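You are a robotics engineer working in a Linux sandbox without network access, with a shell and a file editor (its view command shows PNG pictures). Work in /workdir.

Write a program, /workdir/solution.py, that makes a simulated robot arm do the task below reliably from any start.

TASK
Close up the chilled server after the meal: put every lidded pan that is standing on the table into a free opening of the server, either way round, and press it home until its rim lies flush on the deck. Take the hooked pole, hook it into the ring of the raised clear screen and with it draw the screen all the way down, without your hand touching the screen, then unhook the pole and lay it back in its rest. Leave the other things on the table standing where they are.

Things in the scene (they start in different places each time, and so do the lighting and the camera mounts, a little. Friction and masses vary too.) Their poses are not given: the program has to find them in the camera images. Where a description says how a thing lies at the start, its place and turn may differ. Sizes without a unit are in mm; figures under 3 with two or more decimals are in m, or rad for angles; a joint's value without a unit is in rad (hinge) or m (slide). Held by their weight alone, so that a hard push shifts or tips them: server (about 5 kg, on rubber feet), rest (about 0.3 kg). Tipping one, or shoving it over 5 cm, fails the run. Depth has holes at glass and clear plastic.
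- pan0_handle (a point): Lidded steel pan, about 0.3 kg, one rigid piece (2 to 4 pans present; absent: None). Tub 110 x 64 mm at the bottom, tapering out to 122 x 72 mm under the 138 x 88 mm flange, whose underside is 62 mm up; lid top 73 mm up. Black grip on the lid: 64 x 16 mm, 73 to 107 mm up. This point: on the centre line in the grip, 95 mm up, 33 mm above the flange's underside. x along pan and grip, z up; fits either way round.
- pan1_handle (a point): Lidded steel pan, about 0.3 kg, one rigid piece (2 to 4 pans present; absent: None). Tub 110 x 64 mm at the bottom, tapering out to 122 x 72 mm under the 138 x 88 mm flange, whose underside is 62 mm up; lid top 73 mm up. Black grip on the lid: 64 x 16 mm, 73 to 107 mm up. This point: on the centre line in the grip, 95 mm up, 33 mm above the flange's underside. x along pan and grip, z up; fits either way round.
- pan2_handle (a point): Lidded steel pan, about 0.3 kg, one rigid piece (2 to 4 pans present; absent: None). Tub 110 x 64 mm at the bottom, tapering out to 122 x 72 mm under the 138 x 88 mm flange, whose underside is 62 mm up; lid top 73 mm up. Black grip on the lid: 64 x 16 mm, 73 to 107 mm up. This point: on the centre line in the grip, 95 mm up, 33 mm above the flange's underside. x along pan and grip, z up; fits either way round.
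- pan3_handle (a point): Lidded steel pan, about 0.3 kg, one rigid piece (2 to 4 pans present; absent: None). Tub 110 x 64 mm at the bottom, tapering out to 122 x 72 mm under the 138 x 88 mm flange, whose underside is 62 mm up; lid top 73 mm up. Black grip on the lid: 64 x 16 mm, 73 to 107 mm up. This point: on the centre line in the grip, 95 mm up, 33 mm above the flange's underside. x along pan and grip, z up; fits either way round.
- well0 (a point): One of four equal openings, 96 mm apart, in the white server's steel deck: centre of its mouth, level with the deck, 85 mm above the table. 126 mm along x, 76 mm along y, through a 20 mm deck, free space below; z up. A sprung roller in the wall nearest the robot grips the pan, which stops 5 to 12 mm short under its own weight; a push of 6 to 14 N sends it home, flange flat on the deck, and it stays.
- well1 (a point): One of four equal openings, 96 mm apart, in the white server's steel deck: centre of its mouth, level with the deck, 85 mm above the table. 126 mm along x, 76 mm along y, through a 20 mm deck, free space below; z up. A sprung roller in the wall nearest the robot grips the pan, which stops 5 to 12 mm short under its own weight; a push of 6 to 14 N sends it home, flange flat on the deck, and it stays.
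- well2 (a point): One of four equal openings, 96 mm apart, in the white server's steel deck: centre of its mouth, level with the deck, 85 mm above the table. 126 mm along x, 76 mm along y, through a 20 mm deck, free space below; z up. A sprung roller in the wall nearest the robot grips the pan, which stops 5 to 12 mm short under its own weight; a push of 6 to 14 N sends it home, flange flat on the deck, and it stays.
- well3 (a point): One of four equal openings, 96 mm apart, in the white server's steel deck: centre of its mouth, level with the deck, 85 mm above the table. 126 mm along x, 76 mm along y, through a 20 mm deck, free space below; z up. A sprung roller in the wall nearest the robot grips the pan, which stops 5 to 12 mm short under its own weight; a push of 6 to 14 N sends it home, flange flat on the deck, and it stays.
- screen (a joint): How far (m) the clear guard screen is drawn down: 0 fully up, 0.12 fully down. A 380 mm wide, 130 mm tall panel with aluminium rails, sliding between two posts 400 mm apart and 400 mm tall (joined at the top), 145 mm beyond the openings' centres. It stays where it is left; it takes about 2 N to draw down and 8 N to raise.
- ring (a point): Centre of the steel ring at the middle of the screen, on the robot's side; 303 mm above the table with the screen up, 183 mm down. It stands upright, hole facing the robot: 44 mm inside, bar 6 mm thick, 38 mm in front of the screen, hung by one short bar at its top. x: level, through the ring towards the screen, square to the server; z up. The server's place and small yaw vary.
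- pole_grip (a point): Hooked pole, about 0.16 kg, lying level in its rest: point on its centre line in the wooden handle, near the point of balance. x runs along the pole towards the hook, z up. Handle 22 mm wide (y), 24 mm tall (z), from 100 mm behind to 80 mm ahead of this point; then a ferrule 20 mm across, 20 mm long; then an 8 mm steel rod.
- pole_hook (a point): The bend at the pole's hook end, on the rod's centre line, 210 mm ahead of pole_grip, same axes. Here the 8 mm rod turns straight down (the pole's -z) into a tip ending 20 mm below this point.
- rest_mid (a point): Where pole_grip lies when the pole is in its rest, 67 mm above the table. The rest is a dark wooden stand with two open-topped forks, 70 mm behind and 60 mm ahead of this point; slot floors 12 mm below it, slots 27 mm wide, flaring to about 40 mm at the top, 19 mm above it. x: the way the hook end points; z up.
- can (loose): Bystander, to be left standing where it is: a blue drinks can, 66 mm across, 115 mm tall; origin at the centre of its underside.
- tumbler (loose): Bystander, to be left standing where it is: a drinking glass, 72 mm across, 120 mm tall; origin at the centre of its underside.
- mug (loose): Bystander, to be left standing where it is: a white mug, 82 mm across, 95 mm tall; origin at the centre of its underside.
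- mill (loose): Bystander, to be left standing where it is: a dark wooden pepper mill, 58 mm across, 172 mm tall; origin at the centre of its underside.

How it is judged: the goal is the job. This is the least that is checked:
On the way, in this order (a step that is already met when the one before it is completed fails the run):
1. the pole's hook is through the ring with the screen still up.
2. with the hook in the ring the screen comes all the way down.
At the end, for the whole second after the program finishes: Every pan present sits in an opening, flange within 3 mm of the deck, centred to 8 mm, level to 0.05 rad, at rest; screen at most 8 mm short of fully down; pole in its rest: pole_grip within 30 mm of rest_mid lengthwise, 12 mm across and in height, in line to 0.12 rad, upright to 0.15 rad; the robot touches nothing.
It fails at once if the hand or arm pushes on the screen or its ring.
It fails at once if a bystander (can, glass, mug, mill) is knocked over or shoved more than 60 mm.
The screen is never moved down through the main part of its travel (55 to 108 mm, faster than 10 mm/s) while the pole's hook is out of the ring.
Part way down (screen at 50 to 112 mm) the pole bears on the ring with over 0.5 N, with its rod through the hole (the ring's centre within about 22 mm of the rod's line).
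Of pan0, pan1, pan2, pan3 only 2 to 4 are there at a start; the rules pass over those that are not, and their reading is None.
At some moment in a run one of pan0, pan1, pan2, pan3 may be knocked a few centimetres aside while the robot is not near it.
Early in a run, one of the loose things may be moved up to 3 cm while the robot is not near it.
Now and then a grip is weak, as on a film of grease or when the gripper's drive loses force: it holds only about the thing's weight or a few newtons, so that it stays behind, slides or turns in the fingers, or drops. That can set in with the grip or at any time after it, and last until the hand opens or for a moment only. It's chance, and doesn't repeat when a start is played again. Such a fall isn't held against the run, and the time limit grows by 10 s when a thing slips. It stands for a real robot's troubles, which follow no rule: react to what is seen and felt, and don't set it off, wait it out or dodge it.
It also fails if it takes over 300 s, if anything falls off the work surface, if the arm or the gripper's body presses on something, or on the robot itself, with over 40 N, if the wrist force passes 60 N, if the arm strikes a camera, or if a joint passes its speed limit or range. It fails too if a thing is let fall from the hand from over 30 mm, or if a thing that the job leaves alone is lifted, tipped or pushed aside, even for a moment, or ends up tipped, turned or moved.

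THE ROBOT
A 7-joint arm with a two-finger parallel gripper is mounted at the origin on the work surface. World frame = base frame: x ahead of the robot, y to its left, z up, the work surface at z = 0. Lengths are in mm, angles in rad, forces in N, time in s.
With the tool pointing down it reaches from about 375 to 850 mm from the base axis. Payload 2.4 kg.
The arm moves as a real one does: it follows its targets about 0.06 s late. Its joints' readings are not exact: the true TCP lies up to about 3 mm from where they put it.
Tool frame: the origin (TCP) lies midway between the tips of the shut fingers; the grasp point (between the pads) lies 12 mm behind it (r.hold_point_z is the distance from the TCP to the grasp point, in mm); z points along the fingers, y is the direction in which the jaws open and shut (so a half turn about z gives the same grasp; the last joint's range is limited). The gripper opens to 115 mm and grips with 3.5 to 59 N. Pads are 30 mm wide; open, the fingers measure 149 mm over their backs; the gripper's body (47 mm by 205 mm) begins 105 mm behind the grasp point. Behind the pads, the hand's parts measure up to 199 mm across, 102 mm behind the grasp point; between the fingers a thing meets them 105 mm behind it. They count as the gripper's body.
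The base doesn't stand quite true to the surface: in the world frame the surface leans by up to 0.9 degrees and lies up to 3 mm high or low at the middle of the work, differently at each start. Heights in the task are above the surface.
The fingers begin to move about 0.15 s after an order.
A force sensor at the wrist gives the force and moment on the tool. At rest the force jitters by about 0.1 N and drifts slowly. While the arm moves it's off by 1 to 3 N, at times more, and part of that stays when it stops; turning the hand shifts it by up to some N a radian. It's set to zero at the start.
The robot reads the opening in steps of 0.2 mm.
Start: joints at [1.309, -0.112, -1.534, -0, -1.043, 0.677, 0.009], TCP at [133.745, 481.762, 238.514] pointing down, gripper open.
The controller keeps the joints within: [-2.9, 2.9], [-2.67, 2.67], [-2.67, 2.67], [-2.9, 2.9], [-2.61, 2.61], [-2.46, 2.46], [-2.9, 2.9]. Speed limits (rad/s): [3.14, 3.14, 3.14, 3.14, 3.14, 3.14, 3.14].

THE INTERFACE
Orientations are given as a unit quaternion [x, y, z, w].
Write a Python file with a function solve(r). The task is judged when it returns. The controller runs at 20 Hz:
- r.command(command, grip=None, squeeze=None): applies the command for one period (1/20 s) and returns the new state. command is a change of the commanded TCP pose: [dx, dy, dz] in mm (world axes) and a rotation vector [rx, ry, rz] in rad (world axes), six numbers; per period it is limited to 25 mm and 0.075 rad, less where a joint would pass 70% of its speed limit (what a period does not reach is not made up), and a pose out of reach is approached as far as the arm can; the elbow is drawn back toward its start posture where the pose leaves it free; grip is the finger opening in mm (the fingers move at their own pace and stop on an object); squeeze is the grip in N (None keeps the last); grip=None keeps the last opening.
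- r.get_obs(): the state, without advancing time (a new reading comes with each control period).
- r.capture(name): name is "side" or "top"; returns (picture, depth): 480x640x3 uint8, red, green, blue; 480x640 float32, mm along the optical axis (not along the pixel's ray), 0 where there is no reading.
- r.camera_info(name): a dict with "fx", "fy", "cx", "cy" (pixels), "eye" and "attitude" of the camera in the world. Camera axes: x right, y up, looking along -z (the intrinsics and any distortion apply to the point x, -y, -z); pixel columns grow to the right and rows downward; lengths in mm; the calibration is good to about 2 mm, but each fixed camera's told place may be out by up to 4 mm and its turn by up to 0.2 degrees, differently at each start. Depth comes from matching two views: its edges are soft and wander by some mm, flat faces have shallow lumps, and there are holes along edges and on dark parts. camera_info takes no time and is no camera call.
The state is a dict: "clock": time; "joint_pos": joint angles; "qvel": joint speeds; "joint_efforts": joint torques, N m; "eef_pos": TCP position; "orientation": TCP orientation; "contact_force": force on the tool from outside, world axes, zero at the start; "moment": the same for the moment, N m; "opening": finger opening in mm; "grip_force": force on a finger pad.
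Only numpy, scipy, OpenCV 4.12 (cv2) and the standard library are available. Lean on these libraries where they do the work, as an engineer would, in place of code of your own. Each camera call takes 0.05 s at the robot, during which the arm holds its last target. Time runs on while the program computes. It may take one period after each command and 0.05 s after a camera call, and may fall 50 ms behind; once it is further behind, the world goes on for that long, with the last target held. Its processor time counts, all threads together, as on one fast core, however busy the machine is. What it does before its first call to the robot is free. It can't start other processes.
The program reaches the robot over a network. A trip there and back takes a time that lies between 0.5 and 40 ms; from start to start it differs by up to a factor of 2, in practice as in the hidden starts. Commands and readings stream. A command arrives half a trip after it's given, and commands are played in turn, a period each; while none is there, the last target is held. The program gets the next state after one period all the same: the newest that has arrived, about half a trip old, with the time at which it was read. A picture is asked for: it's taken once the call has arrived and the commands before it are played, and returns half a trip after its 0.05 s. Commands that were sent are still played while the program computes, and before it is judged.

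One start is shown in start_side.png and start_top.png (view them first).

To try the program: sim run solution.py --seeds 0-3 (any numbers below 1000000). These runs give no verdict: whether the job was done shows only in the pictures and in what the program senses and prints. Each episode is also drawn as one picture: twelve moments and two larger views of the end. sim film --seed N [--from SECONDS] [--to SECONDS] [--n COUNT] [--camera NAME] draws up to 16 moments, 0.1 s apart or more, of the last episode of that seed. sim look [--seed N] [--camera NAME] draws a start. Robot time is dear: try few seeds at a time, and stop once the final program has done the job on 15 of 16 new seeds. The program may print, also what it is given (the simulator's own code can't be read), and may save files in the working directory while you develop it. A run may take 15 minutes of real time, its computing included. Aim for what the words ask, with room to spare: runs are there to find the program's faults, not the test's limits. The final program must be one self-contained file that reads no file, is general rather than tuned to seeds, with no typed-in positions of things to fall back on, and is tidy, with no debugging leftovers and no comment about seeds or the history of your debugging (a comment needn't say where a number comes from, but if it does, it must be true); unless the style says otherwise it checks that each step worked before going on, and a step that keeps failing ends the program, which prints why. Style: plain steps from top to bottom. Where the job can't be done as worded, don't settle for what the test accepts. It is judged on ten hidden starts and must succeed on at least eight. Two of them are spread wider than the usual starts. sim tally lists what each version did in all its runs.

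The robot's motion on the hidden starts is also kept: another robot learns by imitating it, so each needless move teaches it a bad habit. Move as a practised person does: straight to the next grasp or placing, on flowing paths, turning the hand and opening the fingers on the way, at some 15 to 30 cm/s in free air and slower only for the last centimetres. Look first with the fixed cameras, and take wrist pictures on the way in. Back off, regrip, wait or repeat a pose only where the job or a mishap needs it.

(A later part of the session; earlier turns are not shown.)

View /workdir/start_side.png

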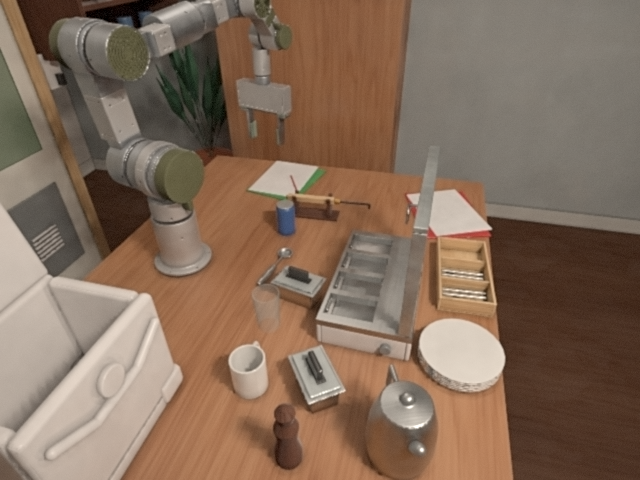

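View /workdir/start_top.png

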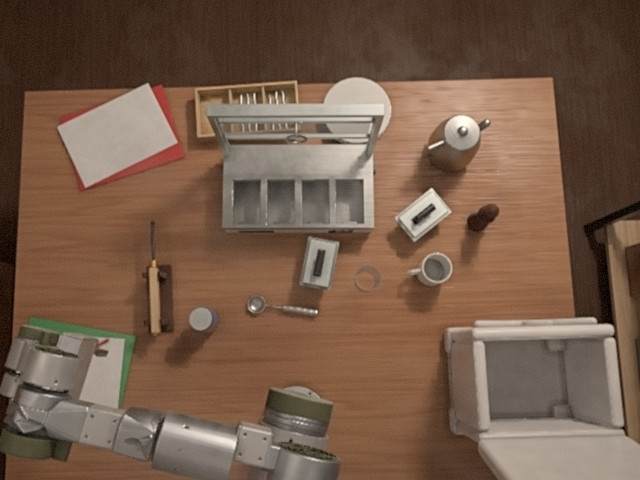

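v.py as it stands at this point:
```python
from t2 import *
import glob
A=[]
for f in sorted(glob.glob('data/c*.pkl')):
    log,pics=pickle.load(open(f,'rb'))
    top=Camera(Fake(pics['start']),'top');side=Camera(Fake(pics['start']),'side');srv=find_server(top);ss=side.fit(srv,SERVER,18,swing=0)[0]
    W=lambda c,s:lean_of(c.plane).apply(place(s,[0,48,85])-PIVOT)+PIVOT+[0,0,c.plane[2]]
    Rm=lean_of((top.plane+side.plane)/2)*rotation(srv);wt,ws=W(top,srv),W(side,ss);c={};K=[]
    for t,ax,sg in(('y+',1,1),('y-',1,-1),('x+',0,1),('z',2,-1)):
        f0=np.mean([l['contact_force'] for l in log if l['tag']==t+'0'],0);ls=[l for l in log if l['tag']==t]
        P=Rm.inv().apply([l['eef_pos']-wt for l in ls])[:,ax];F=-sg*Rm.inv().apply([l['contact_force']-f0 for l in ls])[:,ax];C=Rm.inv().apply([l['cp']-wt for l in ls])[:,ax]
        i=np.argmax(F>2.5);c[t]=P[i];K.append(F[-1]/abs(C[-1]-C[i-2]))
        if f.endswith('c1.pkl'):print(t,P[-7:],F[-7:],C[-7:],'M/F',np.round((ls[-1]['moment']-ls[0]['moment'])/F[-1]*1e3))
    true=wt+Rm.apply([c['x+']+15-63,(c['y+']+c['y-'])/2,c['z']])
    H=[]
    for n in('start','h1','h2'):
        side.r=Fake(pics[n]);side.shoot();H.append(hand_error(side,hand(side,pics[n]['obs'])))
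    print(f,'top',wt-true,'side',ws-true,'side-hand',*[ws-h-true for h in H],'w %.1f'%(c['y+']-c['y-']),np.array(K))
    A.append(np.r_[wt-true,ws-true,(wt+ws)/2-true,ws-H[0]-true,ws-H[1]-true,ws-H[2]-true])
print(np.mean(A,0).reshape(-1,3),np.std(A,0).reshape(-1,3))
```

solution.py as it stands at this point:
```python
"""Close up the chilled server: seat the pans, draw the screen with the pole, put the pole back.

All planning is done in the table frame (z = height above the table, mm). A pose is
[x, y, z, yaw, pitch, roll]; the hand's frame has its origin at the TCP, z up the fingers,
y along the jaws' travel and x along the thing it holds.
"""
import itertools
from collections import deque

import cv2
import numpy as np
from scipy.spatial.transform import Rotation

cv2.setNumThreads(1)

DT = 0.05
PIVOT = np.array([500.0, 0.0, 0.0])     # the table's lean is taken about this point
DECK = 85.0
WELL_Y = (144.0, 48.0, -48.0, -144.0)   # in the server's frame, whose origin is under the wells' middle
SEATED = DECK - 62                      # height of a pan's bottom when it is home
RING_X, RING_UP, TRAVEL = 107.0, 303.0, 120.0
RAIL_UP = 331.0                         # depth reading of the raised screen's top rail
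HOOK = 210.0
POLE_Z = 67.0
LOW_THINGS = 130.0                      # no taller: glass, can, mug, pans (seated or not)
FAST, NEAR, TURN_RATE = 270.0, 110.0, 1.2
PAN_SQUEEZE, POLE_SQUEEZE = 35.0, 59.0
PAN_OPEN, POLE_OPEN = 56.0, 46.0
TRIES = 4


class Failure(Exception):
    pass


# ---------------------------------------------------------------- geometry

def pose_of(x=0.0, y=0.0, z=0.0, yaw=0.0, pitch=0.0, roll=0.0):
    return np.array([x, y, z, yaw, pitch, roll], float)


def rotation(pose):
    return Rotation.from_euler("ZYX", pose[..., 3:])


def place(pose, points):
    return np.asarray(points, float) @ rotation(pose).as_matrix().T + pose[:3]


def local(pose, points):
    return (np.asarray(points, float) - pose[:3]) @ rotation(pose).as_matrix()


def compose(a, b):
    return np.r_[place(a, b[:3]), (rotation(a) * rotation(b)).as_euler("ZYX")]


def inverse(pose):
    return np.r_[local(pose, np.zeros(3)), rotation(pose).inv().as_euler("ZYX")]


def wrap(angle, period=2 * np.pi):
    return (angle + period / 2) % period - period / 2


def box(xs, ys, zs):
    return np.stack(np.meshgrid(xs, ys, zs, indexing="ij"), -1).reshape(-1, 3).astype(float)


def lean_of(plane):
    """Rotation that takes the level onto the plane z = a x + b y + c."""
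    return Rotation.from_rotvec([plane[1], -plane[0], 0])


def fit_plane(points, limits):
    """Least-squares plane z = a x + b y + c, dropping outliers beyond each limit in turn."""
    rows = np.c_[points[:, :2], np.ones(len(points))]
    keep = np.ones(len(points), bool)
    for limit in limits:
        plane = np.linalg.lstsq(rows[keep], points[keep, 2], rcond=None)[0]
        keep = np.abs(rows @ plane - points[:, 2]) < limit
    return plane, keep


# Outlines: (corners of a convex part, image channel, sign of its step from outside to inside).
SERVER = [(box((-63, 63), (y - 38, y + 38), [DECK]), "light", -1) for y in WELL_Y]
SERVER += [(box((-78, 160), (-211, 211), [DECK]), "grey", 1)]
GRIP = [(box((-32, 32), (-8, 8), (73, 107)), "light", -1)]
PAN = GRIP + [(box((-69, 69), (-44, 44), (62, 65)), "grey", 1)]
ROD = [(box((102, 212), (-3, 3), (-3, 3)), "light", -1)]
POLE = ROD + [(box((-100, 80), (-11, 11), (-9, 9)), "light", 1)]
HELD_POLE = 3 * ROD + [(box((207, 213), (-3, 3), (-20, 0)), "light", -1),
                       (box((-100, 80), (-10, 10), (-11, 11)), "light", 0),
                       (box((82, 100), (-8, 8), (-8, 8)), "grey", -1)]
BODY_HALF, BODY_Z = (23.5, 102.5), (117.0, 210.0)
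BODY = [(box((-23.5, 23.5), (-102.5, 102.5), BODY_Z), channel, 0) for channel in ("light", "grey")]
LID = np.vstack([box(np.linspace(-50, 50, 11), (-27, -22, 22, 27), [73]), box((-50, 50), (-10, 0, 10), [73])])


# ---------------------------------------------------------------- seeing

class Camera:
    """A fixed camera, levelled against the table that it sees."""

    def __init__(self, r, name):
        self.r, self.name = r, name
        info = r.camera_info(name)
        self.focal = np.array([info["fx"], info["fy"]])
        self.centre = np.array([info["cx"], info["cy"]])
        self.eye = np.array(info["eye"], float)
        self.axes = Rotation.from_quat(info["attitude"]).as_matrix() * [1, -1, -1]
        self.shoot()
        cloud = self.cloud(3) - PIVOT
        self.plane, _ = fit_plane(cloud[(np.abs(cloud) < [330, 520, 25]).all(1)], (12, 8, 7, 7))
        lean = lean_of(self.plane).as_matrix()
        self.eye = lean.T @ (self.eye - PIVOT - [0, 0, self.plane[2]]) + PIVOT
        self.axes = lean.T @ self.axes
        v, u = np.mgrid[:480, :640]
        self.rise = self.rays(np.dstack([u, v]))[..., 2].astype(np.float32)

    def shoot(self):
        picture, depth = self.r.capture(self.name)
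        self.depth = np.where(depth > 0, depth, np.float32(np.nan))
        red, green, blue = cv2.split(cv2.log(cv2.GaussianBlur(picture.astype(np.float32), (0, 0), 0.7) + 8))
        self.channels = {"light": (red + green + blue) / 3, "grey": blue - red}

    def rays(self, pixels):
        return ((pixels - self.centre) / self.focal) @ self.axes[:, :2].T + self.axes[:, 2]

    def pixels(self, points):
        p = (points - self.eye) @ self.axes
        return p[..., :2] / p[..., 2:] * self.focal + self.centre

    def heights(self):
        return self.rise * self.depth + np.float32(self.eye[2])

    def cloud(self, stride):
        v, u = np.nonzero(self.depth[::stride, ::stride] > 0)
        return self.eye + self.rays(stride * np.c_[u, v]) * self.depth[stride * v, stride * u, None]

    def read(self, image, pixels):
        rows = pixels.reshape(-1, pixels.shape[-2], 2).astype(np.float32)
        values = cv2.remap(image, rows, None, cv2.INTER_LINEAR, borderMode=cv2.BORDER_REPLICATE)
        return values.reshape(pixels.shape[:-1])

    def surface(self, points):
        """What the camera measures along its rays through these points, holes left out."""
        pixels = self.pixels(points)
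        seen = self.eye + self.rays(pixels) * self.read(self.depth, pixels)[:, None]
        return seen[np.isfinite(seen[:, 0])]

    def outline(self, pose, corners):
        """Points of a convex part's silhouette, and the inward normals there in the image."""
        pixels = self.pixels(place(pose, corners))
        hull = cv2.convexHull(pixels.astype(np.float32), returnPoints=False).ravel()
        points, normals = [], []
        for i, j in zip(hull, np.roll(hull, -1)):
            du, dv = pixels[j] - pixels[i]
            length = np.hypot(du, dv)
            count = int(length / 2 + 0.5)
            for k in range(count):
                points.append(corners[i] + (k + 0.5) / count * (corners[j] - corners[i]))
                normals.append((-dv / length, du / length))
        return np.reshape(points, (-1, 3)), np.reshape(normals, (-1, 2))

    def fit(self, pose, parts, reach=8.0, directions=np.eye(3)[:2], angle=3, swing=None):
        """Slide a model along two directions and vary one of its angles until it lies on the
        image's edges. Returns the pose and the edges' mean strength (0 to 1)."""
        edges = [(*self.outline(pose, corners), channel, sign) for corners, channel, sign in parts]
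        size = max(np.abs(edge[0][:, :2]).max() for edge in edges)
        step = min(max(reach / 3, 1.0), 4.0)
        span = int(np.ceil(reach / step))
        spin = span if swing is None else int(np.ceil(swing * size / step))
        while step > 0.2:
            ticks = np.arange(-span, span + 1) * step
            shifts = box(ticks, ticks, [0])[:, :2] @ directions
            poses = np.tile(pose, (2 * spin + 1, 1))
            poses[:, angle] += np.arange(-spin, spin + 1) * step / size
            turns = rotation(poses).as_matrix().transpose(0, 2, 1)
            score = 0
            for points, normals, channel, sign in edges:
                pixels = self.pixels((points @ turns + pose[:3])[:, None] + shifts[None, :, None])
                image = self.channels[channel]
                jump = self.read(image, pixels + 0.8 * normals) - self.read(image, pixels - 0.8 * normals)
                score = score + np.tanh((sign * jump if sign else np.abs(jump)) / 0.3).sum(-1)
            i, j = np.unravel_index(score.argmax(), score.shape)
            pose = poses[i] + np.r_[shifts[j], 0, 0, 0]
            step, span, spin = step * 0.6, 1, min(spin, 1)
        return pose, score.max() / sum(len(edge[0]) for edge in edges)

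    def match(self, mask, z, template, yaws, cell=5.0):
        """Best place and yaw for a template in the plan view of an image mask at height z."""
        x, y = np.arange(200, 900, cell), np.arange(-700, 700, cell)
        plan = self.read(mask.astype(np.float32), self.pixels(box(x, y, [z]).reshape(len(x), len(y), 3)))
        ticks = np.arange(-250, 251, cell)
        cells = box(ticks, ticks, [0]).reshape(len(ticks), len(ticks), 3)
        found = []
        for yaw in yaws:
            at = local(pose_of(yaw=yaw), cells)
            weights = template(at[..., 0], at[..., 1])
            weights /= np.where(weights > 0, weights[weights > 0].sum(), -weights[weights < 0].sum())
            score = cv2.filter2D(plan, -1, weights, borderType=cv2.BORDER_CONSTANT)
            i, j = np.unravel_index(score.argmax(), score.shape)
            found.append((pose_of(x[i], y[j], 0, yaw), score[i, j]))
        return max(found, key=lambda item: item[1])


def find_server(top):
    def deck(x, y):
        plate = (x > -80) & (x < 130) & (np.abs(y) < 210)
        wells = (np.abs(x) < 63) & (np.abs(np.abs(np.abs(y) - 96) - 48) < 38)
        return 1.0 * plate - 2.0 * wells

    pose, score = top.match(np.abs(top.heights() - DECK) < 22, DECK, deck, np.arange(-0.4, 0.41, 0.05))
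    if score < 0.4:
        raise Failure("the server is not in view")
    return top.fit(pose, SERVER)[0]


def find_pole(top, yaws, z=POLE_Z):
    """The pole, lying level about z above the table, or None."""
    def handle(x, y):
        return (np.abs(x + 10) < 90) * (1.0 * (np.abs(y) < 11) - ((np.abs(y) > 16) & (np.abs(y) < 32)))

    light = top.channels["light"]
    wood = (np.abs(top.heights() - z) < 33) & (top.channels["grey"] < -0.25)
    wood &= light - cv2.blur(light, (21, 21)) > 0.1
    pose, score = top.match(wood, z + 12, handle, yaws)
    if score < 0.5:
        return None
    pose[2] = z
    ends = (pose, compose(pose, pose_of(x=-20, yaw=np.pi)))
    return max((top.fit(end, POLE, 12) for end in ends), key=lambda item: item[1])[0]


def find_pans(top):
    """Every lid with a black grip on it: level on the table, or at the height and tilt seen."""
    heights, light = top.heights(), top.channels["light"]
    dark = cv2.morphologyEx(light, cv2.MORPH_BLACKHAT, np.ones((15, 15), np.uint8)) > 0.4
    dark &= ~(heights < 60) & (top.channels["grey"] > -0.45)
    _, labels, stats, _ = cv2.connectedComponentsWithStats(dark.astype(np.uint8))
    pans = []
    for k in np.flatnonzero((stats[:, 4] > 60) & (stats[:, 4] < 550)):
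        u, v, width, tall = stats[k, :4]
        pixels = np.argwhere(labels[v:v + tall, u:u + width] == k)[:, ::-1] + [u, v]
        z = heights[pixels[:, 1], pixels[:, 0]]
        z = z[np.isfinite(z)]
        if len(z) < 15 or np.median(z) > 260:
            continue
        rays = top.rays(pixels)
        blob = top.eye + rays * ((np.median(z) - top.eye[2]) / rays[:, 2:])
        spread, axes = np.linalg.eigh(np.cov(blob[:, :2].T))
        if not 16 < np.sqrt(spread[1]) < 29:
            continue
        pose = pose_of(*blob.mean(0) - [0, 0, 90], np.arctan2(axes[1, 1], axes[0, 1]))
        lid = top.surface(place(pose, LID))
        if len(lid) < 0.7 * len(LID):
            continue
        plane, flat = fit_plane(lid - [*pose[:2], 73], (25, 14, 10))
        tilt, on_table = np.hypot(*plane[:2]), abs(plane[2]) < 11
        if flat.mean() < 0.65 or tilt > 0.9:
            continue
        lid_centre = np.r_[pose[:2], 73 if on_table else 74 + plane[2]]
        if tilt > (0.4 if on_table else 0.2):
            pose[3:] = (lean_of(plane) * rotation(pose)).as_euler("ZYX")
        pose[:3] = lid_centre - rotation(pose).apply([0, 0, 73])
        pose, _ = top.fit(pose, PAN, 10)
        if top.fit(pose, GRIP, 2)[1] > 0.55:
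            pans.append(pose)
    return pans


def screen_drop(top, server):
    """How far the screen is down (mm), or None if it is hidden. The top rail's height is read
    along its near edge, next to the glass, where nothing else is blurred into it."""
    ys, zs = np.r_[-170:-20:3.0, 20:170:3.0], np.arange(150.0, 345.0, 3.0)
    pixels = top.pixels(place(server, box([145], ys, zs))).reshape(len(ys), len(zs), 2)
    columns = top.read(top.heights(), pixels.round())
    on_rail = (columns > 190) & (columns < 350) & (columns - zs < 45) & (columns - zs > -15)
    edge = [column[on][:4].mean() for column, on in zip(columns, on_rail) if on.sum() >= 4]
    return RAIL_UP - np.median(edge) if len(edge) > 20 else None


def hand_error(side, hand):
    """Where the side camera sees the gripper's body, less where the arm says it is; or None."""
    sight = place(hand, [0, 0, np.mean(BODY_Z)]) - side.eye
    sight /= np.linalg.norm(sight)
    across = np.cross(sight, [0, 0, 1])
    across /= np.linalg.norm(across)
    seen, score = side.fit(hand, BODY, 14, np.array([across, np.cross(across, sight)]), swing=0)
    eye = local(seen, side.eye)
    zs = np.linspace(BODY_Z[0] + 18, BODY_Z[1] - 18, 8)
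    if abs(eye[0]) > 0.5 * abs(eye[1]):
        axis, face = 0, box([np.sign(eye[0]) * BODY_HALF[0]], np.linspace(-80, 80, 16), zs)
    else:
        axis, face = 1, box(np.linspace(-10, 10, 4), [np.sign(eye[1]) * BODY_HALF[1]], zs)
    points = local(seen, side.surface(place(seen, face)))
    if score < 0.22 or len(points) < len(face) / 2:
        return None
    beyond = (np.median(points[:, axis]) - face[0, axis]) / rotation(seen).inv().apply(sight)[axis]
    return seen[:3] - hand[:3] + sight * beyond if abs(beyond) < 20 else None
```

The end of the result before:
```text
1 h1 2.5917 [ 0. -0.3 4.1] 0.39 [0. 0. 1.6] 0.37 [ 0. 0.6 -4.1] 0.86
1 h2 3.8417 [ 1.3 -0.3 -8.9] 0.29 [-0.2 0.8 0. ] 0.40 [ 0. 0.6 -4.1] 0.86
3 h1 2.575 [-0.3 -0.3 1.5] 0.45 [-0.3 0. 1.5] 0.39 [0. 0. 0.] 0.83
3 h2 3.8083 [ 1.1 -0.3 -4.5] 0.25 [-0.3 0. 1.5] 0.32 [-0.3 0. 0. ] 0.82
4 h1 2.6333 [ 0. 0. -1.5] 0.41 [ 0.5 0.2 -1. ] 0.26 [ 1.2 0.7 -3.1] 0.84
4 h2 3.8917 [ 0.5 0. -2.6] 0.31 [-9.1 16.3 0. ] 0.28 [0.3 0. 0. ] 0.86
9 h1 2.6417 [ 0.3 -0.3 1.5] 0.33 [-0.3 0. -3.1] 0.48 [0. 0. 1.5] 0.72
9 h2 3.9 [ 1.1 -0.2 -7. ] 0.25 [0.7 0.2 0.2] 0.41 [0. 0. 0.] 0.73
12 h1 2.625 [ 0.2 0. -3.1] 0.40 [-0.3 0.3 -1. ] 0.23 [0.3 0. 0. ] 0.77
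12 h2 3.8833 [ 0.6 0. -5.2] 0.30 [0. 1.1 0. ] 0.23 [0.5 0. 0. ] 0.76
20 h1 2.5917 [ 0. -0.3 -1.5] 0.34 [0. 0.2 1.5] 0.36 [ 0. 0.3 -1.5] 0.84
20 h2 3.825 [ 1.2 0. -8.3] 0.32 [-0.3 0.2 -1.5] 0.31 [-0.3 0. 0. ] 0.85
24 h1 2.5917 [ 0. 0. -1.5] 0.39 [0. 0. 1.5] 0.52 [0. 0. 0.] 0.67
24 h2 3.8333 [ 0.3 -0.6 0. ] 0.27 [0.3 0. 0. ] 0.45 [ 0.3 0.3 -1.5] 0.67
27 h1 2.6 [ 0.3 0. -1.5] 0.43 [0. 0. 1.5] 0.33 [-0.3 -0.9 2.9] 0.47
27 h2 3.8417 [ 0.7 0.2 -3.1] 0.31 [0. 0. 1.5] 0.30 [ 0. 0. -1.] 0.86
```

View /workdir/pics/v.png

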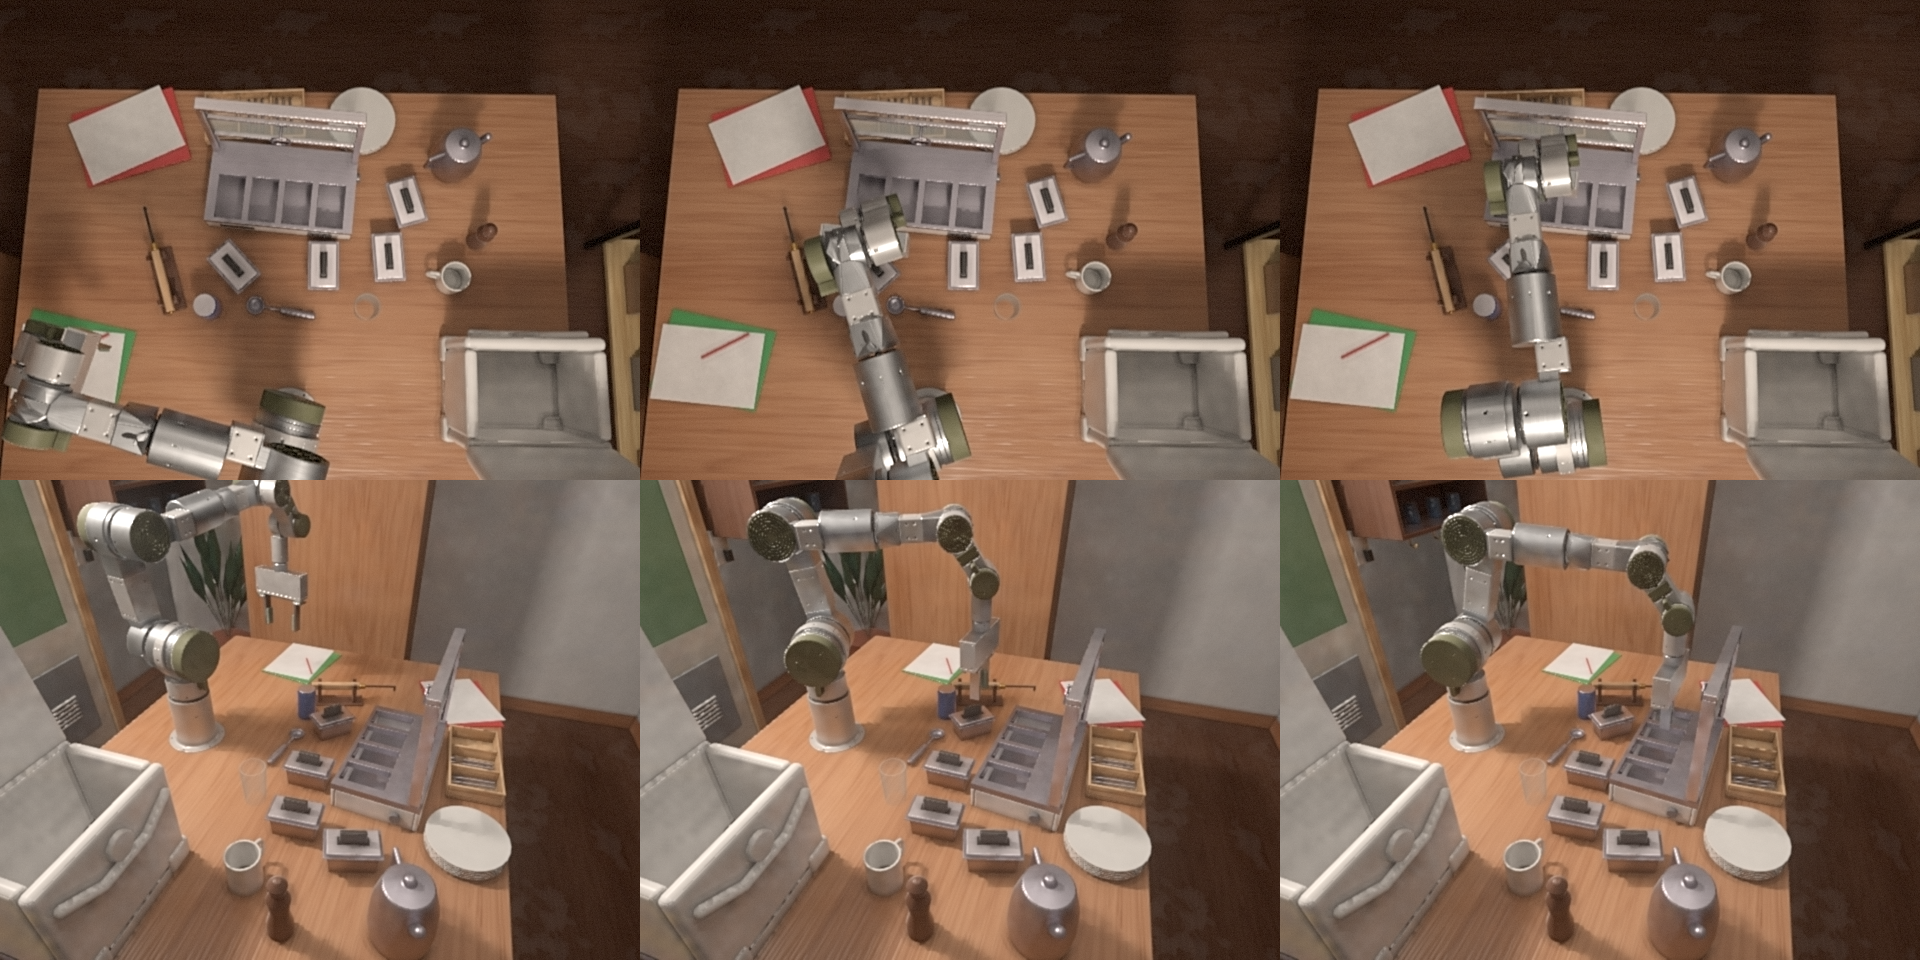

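```bash
cd /workdir; python3 - <<'E'
s=open('solution.py').read()
s=s.replace('BODY_HALF, BODY_Z = (23.5, 102.5), (117.0, 210.0)','BODY_HALF, BODY_Z = (23.5, 102.5), (123.0, 216.0)').replace('RAIL_UP = 331.0','RAIL_UP = 330.0')
open('solution.py','w').write(s)
E
sed -i 's#data/c\*.pkl.)):#data/c*.pkl'"'"')):\n    if "c4" in f: continue#' v.py; python3 v.py | tail -19;  OMP_NUM_THREADS=1 python3 t2.py | tail -14
```

```text
z [8.8 7.9 7.  6.2 5.8 5.7 5.7] [ 0.1 -0.2  0.2 -0.   4.7  7.5  7.7] [4.3 3.5 2.7 1.9 1.1 1.1 1.1] M/F [-15.  58.  -1.]
data/c1.pkl top [-5.1  5.4 -5.7] side [ 0.5 -6.  -2.8] side-hand [-0.3 -8.2  0.3] [-2.  -6.1 -1.1] [ -1.   -4.9 -10. ] w 44.1 [3.9 2.7 2.9 4.8]
data/c12.pkl top [  2.4   1.2 -13. ] side [-3.5 -8.7 -0.1] side-hand [ 1.7 -9.8  1. ] [-0.1 -9.5 -0.4] [  0.2 -10.   -0.5] w 44.1 [3.4 2.8 2.5 7.2]
data/c20.pkl top [-2.4 -4.8  5.8] side [ 0.4 -3.9 -7.2] side-hand [ 5.  -9.5  1.3] [ 1.3 -2.9 -0.9] [-0.8 -4.  -1.2] w 44.4 [3.2 2.6 2.8 5.2]
data/c24.pkl top [-2.5  7.4 -8.4] side [-0.9 -9.5 -4.2] side-hand [-1.  -2.1  2. ] [-2.6 -2.5 -2.1] [-1.6 -5.9  1.6] w 44.0 [4.1 2.8 2.8 4.6]
data/c27.pkl top [-1.1 -6.1  5.6] side [-0.2  1.1 -7.5] side-hand [-0.  -9.2 -1. ] [-1.8 -2.9 -2.3] [-1.6 -7.9 -1.6] w 44.1 [2.7 2.7 3.9 5. ]
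data/c3.pkl top [ 2.7 -3.7 -2.6] side [ 2.5  0.7 -9. ] side-hand [ 1.2 -9.2  0.2] [ 0.1 -6.5 -2. ] [-1.4 -5.2  1.7] w 44.3 [3.1 2.6 2.5 4.8]
data/c9.pkl top [ 6.3  0.7 -2.5] side [-2.8 -4.5  2.1] side-hand [ 0.7 -2.7  0.8] [-1.9 -1.5  0. ] [-0.4 -2.9  3.6] w 44.5 [3.3 2.8 2.3 4.3]
[[ 0.   0.  -3. ]
 [-0.6 -4.4 -4.1]
 [-0.3 -2.2 -3.5]
 [ 1.1 -7.3  0.7]
 [-1.  -4.5 -1.2]
 [-1.  -5.8 -0.9]] [[3.6 4.8 6.4]
 [1.9 3.9 3.8]
 [1.6 1.3 2.6]
 [1.8 3.1 0.9]
 [1.3 2.7 0.8]
 [0.6 2.2 4.1]]
[-0.2  0.8 -1.6] [3.2 5.1 3.4] [-0.2 -5.4  4.7  2.7  0.7  1.6  3.3  1.8] [4.6 5.4 8.6 7.5 5.2 8.7 7.4 3.4] [2.3 0.6] [1.9 3.2] [31.4 55.8 60.4 17.6  1.1  2.8]
start [-1.9  6.1  0.3] 21.59967 2
hover [ 0.9  1.7 -0.5] 23.463287 1
grasp [ 0.7  2.6 -2.3] 21.387512 1
lift [-0.2  2.5 -1.2] 21.44403 1
well [ 1.7  3.3 -1.1] 20.983246 1
in [ 1.3  1.8 -1.9] 23.364258 1
up [ 1.9  3.  -1.5] 21.502014 1
polehover [ 0.3  5.2 -0.2] 23.655518 2
polegrasp [-0.2  5.2  0.7] 24.04129 2
polelift [-0.   5.7 -1.2] 21.006989 2
ring [-0.2  0.8 -0.7] 22.59851 1
hooked [-0.1  2.8 -2. ] 23.659058 1
drawn [ 1.7  2.7 -1.1] 121.69495 1
```

```bash
cd /workdir; python3 - <<'E'
s=open('solution.py').read()
a=s.index('    def outline(');b=s.index('    def match(')
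s=s[:a]+'''    def outline(self, pose, corners):
        """Points of a convex part's silhouette that nothing hides, and their inward image normals."""
        pixels = self.pixels(place(pose, corners))
        hull = cv2.convexHull(pixels.astype(np.float32), returnPoints=False).ravel()
        points, normals = [], []
        for i, j in zip(hull, np.roll(hull, -1)):
            du, dv = pixels[j] - pixels[i]
            length = max(np.hypot(du, dv), 1e-3)
            count = max(int(length / 2 + 0.5), 1)
            points.append(corners[i] + (np.arange(count)[:, None] + 0.5) / count * (corners[j] - corners[i]))
            normals.append(np.tile([-dv / length, du / length], (count, 1)))
        points, normals = np.vstack(points), np.vstack(normals)
        clear = ~self.hidden(place(pose, points))
        return points[clear], normals[clear]

    def hidden(self, points):
        return self.read(self.nearest, self.pixels(points)) < (points - self.eye) @ self.axes[:, 2] - 130

    def fit(self, pose, parts, reach=8.0, swing=None, directions=np.eye(3)[:2], angle=3):
        """Slide a model along two directions (up to `reach`) and vary one of its angles (up to
        `swing`) until it lies on the image's edges. Returns the pose and the edges' mean strength."""
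        edges = [(*self.outline(pose, corners), channel, sign) for corners, channel, sign in parts]
        edges = [edge for edge in edges if len(edge[0])]
        count = sum(len(edge[0]) for edge in edges)
        if count < 15:
            return pose, 0.0
        size = max(np.abs(edge[0][:, :2]).max() for edge in edges)
        step = min(max(reach / 3, 0.3), 4.0)
        span = int(np.ceil(reach / step))
        spin = span if swing is None else int(np.ceil(swing * size / step))
        while step > 0.2:
            ticks = np.arange(-span, span + 1) * step
            shifts = box(ticks, ticks, [0])[:, :2] @ directions
            poses = np.tile(pose, (2 * spin + 1, 1))
            poses[:, angle] += np.arange(-spin, spin + 1) * step / size
            turns = rotation(poses).as_matrix().transpose(0, 2, 1)
            stride = 1 + min(count * len(shifts) * len(poses) // 250000, count // 60)
            score = 0
            for points, normals, channel, sign in edges:
                points, normals, image = points[::stride], 0.8 * normals[::stride], self.channels[channel]
                pixels = self.pixels((points @ turns + pose[:3])[:, None] + shifts[None, :, None])
                jump = self.read(image, pixels + normals) - self.read(image, pixels - normals)
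                score = score + np.tanh((sign * jump if sign else np.abs(jump)) / 0.3).sum(-1)
            i, j = np.unravel_index(score.argmax(), score.shape)
            pose = poses[i] + np.r_[shifts[j], 0, 0, 0]
            step, span, spin = step * 0.6, min(span, 1), min(spin, 1)
        return pose, score.max() / count

    def follow(self, pose, parts, reach, swing, gain):
        """The pose again, or a new one if the model clearly fits better some way off."""
        found, score = self.fit(pose, parts, reach, swing)
        moved = np.linalg.norm(found[:2] - pose[:2]) > 3 or abs(found[3] - pose[3]) > 0.1
        return found if moved and score > self.fit(pose, parts, 1.5)[1] + gain else pose

'''+s[b:]
s=s.replace('''np.float32(np.nan))
''','''np.float32(np.nan))
        self.nearest = cv2.erode(np.where(depth > 0, depth, np.float32(1e4)), np.ones((5, 5), np.uint8))
''')
s=s[:s.index('def hand_error')]
s=s.replace('''SERVER = [(box((-63, 63), (y - 38, y + 38), [DECK]), "light", -1) for y in WELL_Y]
SERVER += [(box((-78, 160), (-211, 211), [DECK]), "grey", 1)]
''','''WELLS = [(box((-63, 63), (y - 38, y + 38), [DECK]), "light", -1) for y in WELL_Y]
PLATE = [(box((-78, 160), (-211, 211), [DECK]), "grey", 1)]
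SERVER = WELLS + PLATE
''')
s=s.replace('''LID = np''','''LID = np''').replace('''

# ---------------------------------------------------------------- seeing''','''
# Bulk, as boxes: the hand's parts in its own frame, and the two kinds of load in theirs.
HAND_BULK = [box((-16, 16), (-48, 48), (0, 114)), box((-24, 24), (-103, 103), (114, 216)),
             box((-40, 40), (-40, 40), (216, 320))]
PAN_BULK = box((-69, 69), (-44, 44), (0, 107))
POLE_BULK = box((-105, 214), (-11, 11), (-20, 12))


# ---------------------------------------------------------------- seeing''')
s+='''def find_hand(side, hand):
    """The hand's pose shifted across the side camera's line of sight to where it is seen."""
    sight = place(hand, [0, 0, np.mean(BODY_Z)]) - side.eye
    sight /= np.linalg.norm(sight)
    across = np.cross(sight, [0, 0, 1]) / np.hypot(*sight[:2])
    seen, score = side.fit(hand, BODY, 15, 0, np.array([across, np.cross(across, sight)]))
    return (seen if score > 0.22 else hand), sight


def hand_error(side, hand):
    """Where the side camera sees the gripper's body in space, less where the arm says it is."""
    seen, sight = find_hand(side, hand)
    eye = local(seen, side.eye)
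    zs = np.linspace(BODY_Z[0] + 15, BODY_Z[1] - 20, 8)
    if abs(eye[0]) > 0.5 * abs(eye[1]):
        axis, face = 0, box([np.sign(eye[0]) * BODY_HALF[0]], np.linspace(-80, 80, 16), zs)
    else:
        axis, face = 1, box(np.linspace(-10, 10, 4), [np.sign(eye[1]) * BODY_HALF[1]], zs)
    points = local(seen, side.surface(place(seen, face)))
    beyond = 0.0
    if len(points) > len(face) / 2:
        beyond = (np.median(points[:, axis]) - face[0, axis]) / rotation(seen).inv().apply(sight)[axis]
    return seen[:3] - hand[:3] + sight * np.clip(beyond, -15, 15)


def pole_in_hand(side, hand, guess):
    """How the pole lies in the fingers. It can only slide and turn in the plane of the pads."""
    side.shoot()
    hand, _ = find_hand(side, hand)
    plane = rotation(hand).as_matrix().T[[0, 2]]

    def refine(held, reach, swing):
        pose = np.r_[place(hand, held[:3]), hand[3], hand[4] + held[4], hand[5]]
        pose, score = side.fit(pose, HELD_POLE, reach, swing, plane, angle=4)
        return np.r_[local(hand, pose[:3]), 0, pose[4] - hand[4], 0], score

    held, score = refine(guess, 12, 0.12)
    if score < 0.3:
        starts = [pose_of(guess[0], 0, 10, pitch=pitch) for pitch in np.arange(-1.6, 1.7, 0.4)]
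        held, score = max((refine(start, 20, 0.24) for start in starts), key=lambda item: item[1])
    hook_shift = np.linalg.norm(place(held, [HOOK, 0, 0]) - place(guess, [HOOK, 0, 0]))
    return held if score > 0.2 and (hook_shift > 4 or abs(held[4] - guess[4]) > 0.03) else guess


class Scene:
    """What is known of the table: server, pans, pole, screen and the things too tall to pass over."""

    def __init__(self, r):
        self.top, self.side = Camera(r, "top"), Camera(r, "side")
        self.server = find_server(self.top)
        self.pole = find_pole(self.top, np.arange(-0.9, 0.91, 0.075))
        if self.pole is None:
            raise Failure("the pole is not in view")
        self.pans, self.filled, self.drops, self.tall = [], set(), [], np.zeros((0, 3))
        self.pole_untouched = True
        self.lean = lean_of((self.top.plane + self.side.plane) / 2)
        self.shift = self.calibrate(r.get_obs())

    def calibrate(self, state):
        """Align the side camera with the top one, and return the table frame's offset in the world.
        Sideways this blends three sightings of the server: by each camera as mounted, and by the
        side camera relative to the hand. The height comes from the last alone."""
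        top, side = self.top, self.side
        things = [(self.server, SERVER)] + [(pan, PAN) for pan in find_pans(top)]
        apart = np.median([side.fit(pose, parts, 20, 0)[0][:3] - pose[:3] for pose, parts in things], axis=0)
        error = hand_error(side, to_table(state, lean_of(side.plane), np.array([0, 0, side.plane[2]])))
        side.eye = side.eye - apart
        shift = 0.6 * apart - 0.3 * error + SIDE_BIAS
        shift[2] = np.clip(side.plane[2] - error[2] - 0.7, -7, 7)
        return shift

    def well(self, k):
        """A pan's pose when it is home in well k."""
        return compose(self.server, pose_of(y=WELL_Y[k], z=SEATED))

    def well_under(self, pan):
        """The well that this pan sits in, or None."""
        for k in range(4):
            at = local(self.well(k), pan[:3])
            if np.hypot(*at[:2]) < 14 and 0 < pan[2] < SEATED + 30 and abs(wrap(pan[3] - self.server[3], np.pi)) < 0.2:
                return k
        return None

    def drop(self):
        return float(np.clip(np.mean(self.drops), 0, TRAVEL))

    def check_server(self):
        """Follow the server in the last top picture, in case it has been shifted."""
        grips = [(GRIP[0][0] + [0, WELL_Y[k], SEATED], "light", -1) for k in self.filled]
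        parts = PLATE + grips + [WELLS[k] for k in range(4) if k not in self.filled]
        self.server = self.top.follow(self.server, parts, 36, 0.04, 0.06)

    def update(self, hand):
        """Bring everything that the arm does not hide up to date with the last top picture."""
        top = self.top
        self.check_server()
        if self.pole_untouched and not top.hidden(place(self.pole, box((-100, -50, 0, 50, 100), [0], [0]))).any():
            self.pole = top.follow(self.pole, POLE, 36, 0.1, 0.15)
        drop = screen_drop(top, self.server)
        if drop is not None:
            self.drops = [d for d in self.drops if abs(d - drop) < 9] + [drop]

        seen = find_pans(top)
        unseen = [pan for pan in self.pans if all(np.linalg.norm(pan[:2] - new[:2]) > 70 for new in seen)]
        self.pans = [pan for pan in unseen if top.hidden(place(pan, LID)).any()]
        for pan in seen:
            k = self.well_under(pan)
            if k is not None and (k in self.filled and pan[2] < SEATED + 9):
                continue
            if np.linalg.norm(pan[:2] - hand[:2]) > 40 or hand[2] > pan[2] + 130:
                self.pans.append(pan)

        points = top.cloud(3)
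        points = points[(points[:, 2] > LOW_THINGS + 8) & (points[:, 2] < 340) & (points[:, 0] > 100)]
        along = np.clip(points[:, :2] @ hand[:2] / (hand[:2] @ hand[:2]), 0, 1)
        on_arm = np.linalg.norm(points[:, :2] - along[:, None] * hand[:2], axis=1) < 230
        at = local(self.server, points)
        on_server = (at[:, 0] > -90) & (np.abs(at[:, 1]) < 260 + 0.2 * np.maximum(at[:, 0] - 145, 0))
        cells = np.round(np.vstack([self.tall, points[~on_arm & ~on_server]]) / [10, 10, 1]) * [10, 10, 1]
        cells = cells[np.argsort(-cells[:, 2])]
        self.tall = cells[np.unique(cells[:, 0] * 1e4 + cells[:, 1], return_index=True)[1]]

    def look(self, hand):
        self.top.shoot()
        self.update(hand)

    def obstacles(self):
        """Points on top of everything taller than LOW_THINGS, the screen's frame and ring included."""
        frame = box((130, 160), np.arange(-215, 216, 10), [400])
        ring = box((102, 115), np.arange(-30, 31, 10), [RING_UP + 28 - self.drop()])
        return np.vstack([self.tall, place(self.server, np.vstack([frame, ring]))])


# ---------------------------------------------------------------- moving

def to_table(state, lean, shift):
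    """The hand's measured pose in the table frame."""
    position = lean.inv().apply(state["eef_pos"] - PIVOT - shift) + PIVOT
    return np.r_[position, (lean.inv() * Rotation.from_quat(state["orientation"]) * TOOL).as_euler("ZYX")]


def nearest_to_zero(path):
    """The point of a polyline that is nearest to the origin."""
    steps = np.diff(path, axis=0)
    share = np.clip(-(path[:-1] * steps).sum(1) / ((steps ** 2).sum(1) + 1e-12), 0, 1)
    points = path[:-1] + share[:, None] * steps
    return points[np.linalg.norm(points, axis=1).argmin()]


class Arm:
    """Streams table-frame poses to the robot and keeps its latest readings."""

    def __init__(self, r, lean, shift):
        self.r, self.lean, self.shift = r, lean, shift
        self.take(r.get_obs())
        self.target = self.pose.copy()
        self.sent = deque([self.target] * 5, 5)
        self.opening, self.squeeze = None, PAN_SQUEEZE

    def take(self, state):
        self.state = state
        self.pose = to_table(state, self.lean, self.shift)
        self.force = self.lean.inv().apply(state["contact_force"])
        self.moment = self.lean.inv().apply(state["moment"])

    def step(self, target, free=True):
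        """One period. In free air, what the arm strays from the path just sent is made up."""
        shift = target[:3] - self.target[:3]
        turn = (rotation(target) * rotation(self.target).inv()).as_rotvec()
        if free:
            sent = np.array(self.sent)
            shift = shift + np.clip(0.12 * nearest_to_zero(sent[:, :3] - self.pose[:3]), -2, 2)
            strays = (rotation(sent) * rotation(self.pose).inv()).as_rotvec()
            turn = turn + np.clip(0.12 * nearest_to_zero(strays), -0.01, 0.01)
        self.target = np.array(target)
        self.sent.append(self.target)
        command = np.r_[self.lean.apply(shift), self.lean.apply(turn)]
        self.take(self.r.command(command, grip=self.opening, squeeze=self.squeeze))

    def hold(self, periods, until=lambda: False):
        for _ in range(periods):
            if until():
                break
            self.step(self.target, free=False)

    def move(self, legs, guard=lambda: None, close=False):
        """Run through legs of (pose, speed), rounding the corners; with `close`, the fingers shut
        as the hand arrives. Stops early and returns the guard's word if it gives one."""
        poses = np.array([self.target] + [pose for pose, _ in legs])
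        change = np.diff(poses, axis=0)
        spans = np.maximum(np.linalg.norm(change[:, :3], axis=1) / [speed for _, speed in legs],
                           np.linalg.norm(change[:, 3:], axis=1) / TURN_RATE)
        times = np.r_[0, np.cumsum(spans + 1e-6)]
        window = np.hanning(9)[1:-1] / 4
        ticks = np.arange(2 - len(window), times[-1] / DT + len(window)) * DT
        path = np.column_stack([np.convolve(np.interp(ticks, times, axis), window, "valid") for axis in poses.T])
        rest_force = self.force
        for k, target in enumerate(path):
            if close and k >= len(path) - 6:
                self.opening = 0.0
            self.step(target)
            word = "bumped" if np.linalg.norm(self.force - rest_force) > 15 else guard()
            if word:
                self.halt(gently=word in ("lost", "weak"))
                return word
        return None

    def halt(self, gently):
        """Brake over a few periods, or, after a touch, go back at once to where the hand is."""
        if gently:
            pace = self.sent[-1] - self.sent[-2]
            for share in (0.7, 0.4, 0.15):
                self.step(self.target + share * pace)
        else:
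            touch = self.pose[:3] - self.target[:3]
            self.step(self.target + np.r_[np.clip(touch, -20, 20), 0, 0, 0], free=False)

    def settle(self):
        """Let the readings catch up with the last target."""
        self.hold(2)

    def release(self, opening):
        """Open until the fingers are clear of what they held."""
        self.opening = opening
        self.hold(20, until=lambda: self.state["opening"] > 26)

    def grip_trouble(self, width):
        """What is wrong with the grip on a thing this wide, if anything can be felt."""
        if self.state["opening"] < width - 5:
            return "lost"
        return "weak" if self.state["grip_force"] < 0.55 * self.squeeze else None

    def gripped(self, width):
        """Wait for the closing fingers to stop, and tell whether they hold a thing this wide."""
        self.hold(12, until=lambda: self.state["grip_force"] > 0.8 * self.squeeze or self.state["opening"] < width - 5)
        return not self.grip_trouble(width) and self.state["opening"] < width + 4


def raised(pose, z):
    return np.r_[pose[:2], z, pose[3:]]


def clear_heights(poses, bulk, obstacles, margin=16.0):
    """For each hand pose, the TCP height at which none of these boxes comes near an obstacle."""
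    tilts = rotation(poses * [0, 0, 0, 0, 1, 1]).as_matrix().transpose(0, 2, 1)
    dx, dy = (obstacles[None, :, :2] - poses[:, None, :2]).transpose(2, 0, 1)
    cos, sin = np.cos(poses[:, 3:4]), np.sin(poses[:, 3:4])
    x, y = cos * dx + sin * dy, cos * dy - sin * dx
    heights = np.full(len(poses), -np.inf)
    for corners in bulk:
        low, high = (corners @ tilts).min(1), (corners @ tilts).max(1)
        under = ((x > low[:, :1] - margin) & (x < high[:, :1] + margin)
                 & (y > low[:, 1:2] - margin) & (y < high[:, 1:2] + margin))
        tallest = np.where(under, obstacles[:, 2], 0).max(1)
        heights = np.maximum(heights, tallest - low[:, 2])
    return heights


def route(scene, start, goal, load=None):
    """Legs from one hand pose to another: up, across on a low arch that clears everything, down."""
    bulk = HAND_BULK + ([] if load is None else [load])
    floor = LOW_THINGS - min(place(end * [0, 0, 0, 1, 1, 1], corners)[:, 2].min()
                             for end in (start, goal) for corners in bulk)
    obstacles = scene.obstacles()
    near = (obstacles[:, :2] > np.minimum(start, goal)[:2] - 330) & (obstacles[:, :2] < np.maximum(start, goal)[:2] + 330)
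    obstacles = np.vstack([obstacles[near.all(1)], np.zeros(3)])
    share = np.linspace(0, 1, 21)
    line = start + share[:, None] * (goal - start)
    line[:, 3:] = start[3:] + np.minimum(share / 0.85, 1)[:, None] * (goal - start)[3:]
    chord = (goal - start)[:2]
    length = np.linalg.norm(chord)
    sideways = np.array([-chord[1], chord[0]]) / max(length, 1.0)
    inner = min(np.hypot(*start[:2]), np.hypot(*goal[:2]), INNER_REACH) - 1

    best_cost, best = np.inf, None
    for bow in (0, -35, 35, -70, 70, -120, 120, -180, 180, -250, 250):
        path = line.copy()
        path[:, :2] += bow * np.sin(np.pi * share)[:, None] * sideways
        way = np.linalg.norm(np.diff(path[:, :2], axis=0), axis=1).sum()
        if way > best_cost or np.hypot(*path[:, :2].T).min() < inner and bow != 0:
            continue
        z = np.maximum(clear_heights(path, bulk, obstacles), floor) + 18
        z[0], z[-1] = max(z[0], start[2]), max(z[-1], goal[2])
        for i, j in itertools.combinations(range(len(z)), 2):
            z[i:j + 1] = np.maximum(z[i:j + 1], np.linspace(z[i], z[j], j - i + 1))
        path[:, 2] = z + min(0.05 * length, 18) * np.sin(np.pi * share)
        cost = way + 3 * (z.max() - max(floor + 18, start[2], goal[2])) + 1e4 * (np.hypot(*path[:, :2].T).min() < inner)
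        if cost < best_cost:
            best_cost, best = cost, path
    return [(pose, FAST) for pose in best] + [(goal, 0.7 * FAST)]


def travel(arm, scene, goal):
    """Take the empty hand to a pose."""
    if arm.move(route(scene, arm.target, goal)):
        arm.move([(raised(arm.target, arm.target[2] + 40), NEAR)])
        if arm.move(route(scene, arm.target, goal)):
            raise Failure("the hand keeps bumping into something")


def survey(arm, scene, spot):
    """Swing the arm off the top camera's view of a spot, and look."""
    bearing = np.arctan2(spot[1], spot[0])
    bearing += 0.75 if bearing < 0.25 else -0.75
    arm.opening = PAN_OPEN
    travel(arm, scene, pose_of(440 * np.cos(bearing), 440 * np.sin(bearing), 210, np.clip(arm.target[3], -1, 1)))
    scene.look(arm.target)


def pick_up(arm, grasp, width, squeeze):
    """Come down on a thing and close on it. True if the fingers hold it."""
    rest_force = arm.force
    arm.squeeze = squeeze
    landed = arm.move([(raised(grasp, max(grasp[2] + 28, (arm.target[2] + grasp[2]) / 2)), 0.6 * FAST), (grasp, NEAR)],
                      lambda: "touched" if arm.force[2] - rest_force[2] > 7 else None, close=True)
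    return not landed and arm.gripped(width)


def carry(arm, scene, goal, load, width):
    """Lift the thing in the hand and take it to a pose. If the grip gives way before it is
    properly off its support, it is set down again. Returns what went wrong, if anything."""
    start = arm.target

    def guard():
        trouble = arm.grip_trouble(width)
        return trouble if trouble == "lost" or np.linalg.norm(arm.pose[:3] - start[:3]) < 12 else None

    trouble = arm.move([(raised(start, start[2] + 12), 70.0)] + route(scene, start, goal, load), guard)
    if trouble == "weak":
        rest_force = arm.force
        arm.move([(start, 70.0)], lambda: "touched" if arm.force[2] - rest_force[2] > 6 else None)
    return trouble


# ---------------------------------------------------------------- the pans

def next_pan(scene, hand):
    """The pan and well to do next, by the shortest round that ends at the pole."""
    pans = scene.pans[:4]
    for pan in pans:
        if scene.well_under(pan) is not None:
            return pan, scene.well_under(pan)
    wells = {k: scene.well(k) for k in range(4) if k not in scene.filled}
    for pan in pans:
        if pan[2] > 10:
            covered = [k for k in wells if np.linalg.norm(wells[k][:2] - pan[:2]) < 140]
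            if covered:
                return pan, min(covered, key=lambda k: np.linalg.norm(wells[k][:2] - pan[:2]))
    if not wells:
        raise Failure("a pan is left over and no opening is free")
    count = min(len(pans), len(wells))

    def way(plan):
        stops = [hand] + [stop for i, k in zip(*plan) for stop in (pans[i], wells[k])] + [scene.pole]
        return (np.linalg.norm(np.diff(np.array(stops)[:, :2], axis=0), axis=1) ** 1.2).sum()

    order, into = min(itertools.product(itertools.permutations(range(len(pans)), count),
                                        itertools.permutations(wells, count)), key=way)
    return pans[order[0]], into[0]


def plan_grasp(scene, pan):
    """The pan taken the way round that needs least turning, and the hand's pose on it.
    The hand leans along the grip if upright it would meet something tall."""
    if abs(wrap(pan[3] - scene.server[3])) > np.pi / 2:
        pan = compose(pan, pose_of(yaw=np.pi))
    holds = [compose(pose_of(z=95, pitch=lean), pose_of(z=-12)) for lean in (0, -0.13, 0.13, -0.26, 0.26)]
    hands = np.array([compose(pan, hold) for hold in holds])
    for margin in (14, 7, 0):
        fits = clear_heights(hands, HAND_BULK[1:], scene.obstacles(), margin) < hands[:, 2] - 5
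        if fits.any():
            return pan, holds[fits.argmax()]
    raise Failure("there is no room for the hand above a pan")


def take_pan(arm, scene, pan):
    """Go to a pan, make sure it is still there, and grip it. Returns the hand's pose on it, or None."""
    pan, hold = plan_grasp(scene, pan)
    arm.opening = PAN_OPEN
    grasp = compose(pan, hold)
    travel(arm, scene, raised(grasp, grasp[2] + 57))
    scene.side.shoot()
    now = scene.side.fit(pan, PAN, 6, 0.1)
    if now[1] < 0.33 or np.linalg.norm(now[0][:2] - pan[:2]) > 6:
        moved = scene.side.follow(pan, PAN, 60, 0.6, 0.12)
        if moved is not pan:
            print("a pan has been moved")
            pan, hold = plan_grasp(scene, scene.side.fit(moved, PAN, 4)[0])
            grasp = compose(pan, hold)
            arm.move([(raised(grasp, grasp[2] + 50), NEAR)])
    return hold if pick_up(arm, grasp, 16, PAN_SQUEEZE) else None


def lower_into_well(arm, hold):
    """Lower the pan, yielding to the well's walls, and press it home. Returns "home", "lost",
    "stuck", or, if it lands on the rim, the point of contact relative to the hand."""
    rest_force, rest_moment, pressed, speed = arm.force, arm.moment, 0, 0.0
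    for _ in range(200):
        force = arm.force - rest_force
        bottom = compose(arm.pose, inverse(hold))[2]
        if arm.grip_trouble(16) == "lost":
            return "lost"
        if bottom > DECK - 18 and force[2] > 7:
            arm.halt(gently=False)
            arm_length = rotation(arm.pose).apply([0, 0, SENSOR_Z]) + [0, 0, hold[2]]
            moment = arm_moment = arm.moment - rest_moment + np.cross(arm_length, arm.force - rest_force)
            return np.array([-moment[1], moment[0], 0]) / max(force[2], 1)
        pressed = pressed + 1 if force[2] > PRESS else 0
        if pressed == 2:
            return "home" if bottom < SEATED + 26 else "stuck"
        if bottom < SEATED - 18:
            return "lost"
        if force[2] > 4 or bottom < SEATED + 16:
            wanted = max(40 * (1 - force[2] / (PRESS + 4)), 0)
        else:
            wanted = 50 if bottom > DECK - 4 else 85
        speed = min(wanted, speed + 25)
        give = 0.06 * np.sign(force[:2]) * np.maximum(np.abs(force[:2]) - 2, 0) * (bottom < DECK)
        arm.step(arm.target + np.r_[np.clip(give, -0.6, 0.6), -speed * DT, 0, 0, 0], free=False)
    return "stuck"


def seat_pan(arm, scene, k, hold):
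    """From just above well k, put the pan in and press it home. True if it went home."""
    offset = np.zeros(3)
    for _ in range(6):
        above = raised(compose(compose(scene.well(k), pose_of(*offset)), hold), DECK + 9 + hold[2])
        if np.linalg.norm((above - arm.target)[:2]) > 2:
            arm.move([(raised(arm.target, max(arm.target[2], above[2] + 4)), NEAR), (raised(above, above[2] + 4), NEAR)])
            arm.settle()
        result = lower_into_well(arm, hold)
        if isinstance(result, str):
            return result == "home"
        print("the pan met the rim")
        side = rotation(scene.server).inv().apply(result) / [55, 32, 1]
        offset -= [5, 4.5, 0] * np.sign(side) * (np.abs(side) >= min(0.5, np.abs(side).max()))
    return False


def put_pans_in(arm, scene):
    mishaps = 0
    while scene.pans:
        pan, k = next_pan(scene, arm.target)
        in_well = scene.well_under(pan) is not None
        hold = take_pan(arm, scene, pan)
        scene.pans = [other for other in scene.pans if other is not pan]
        ...
'''
open('part1.py','w').write(s)
E
```

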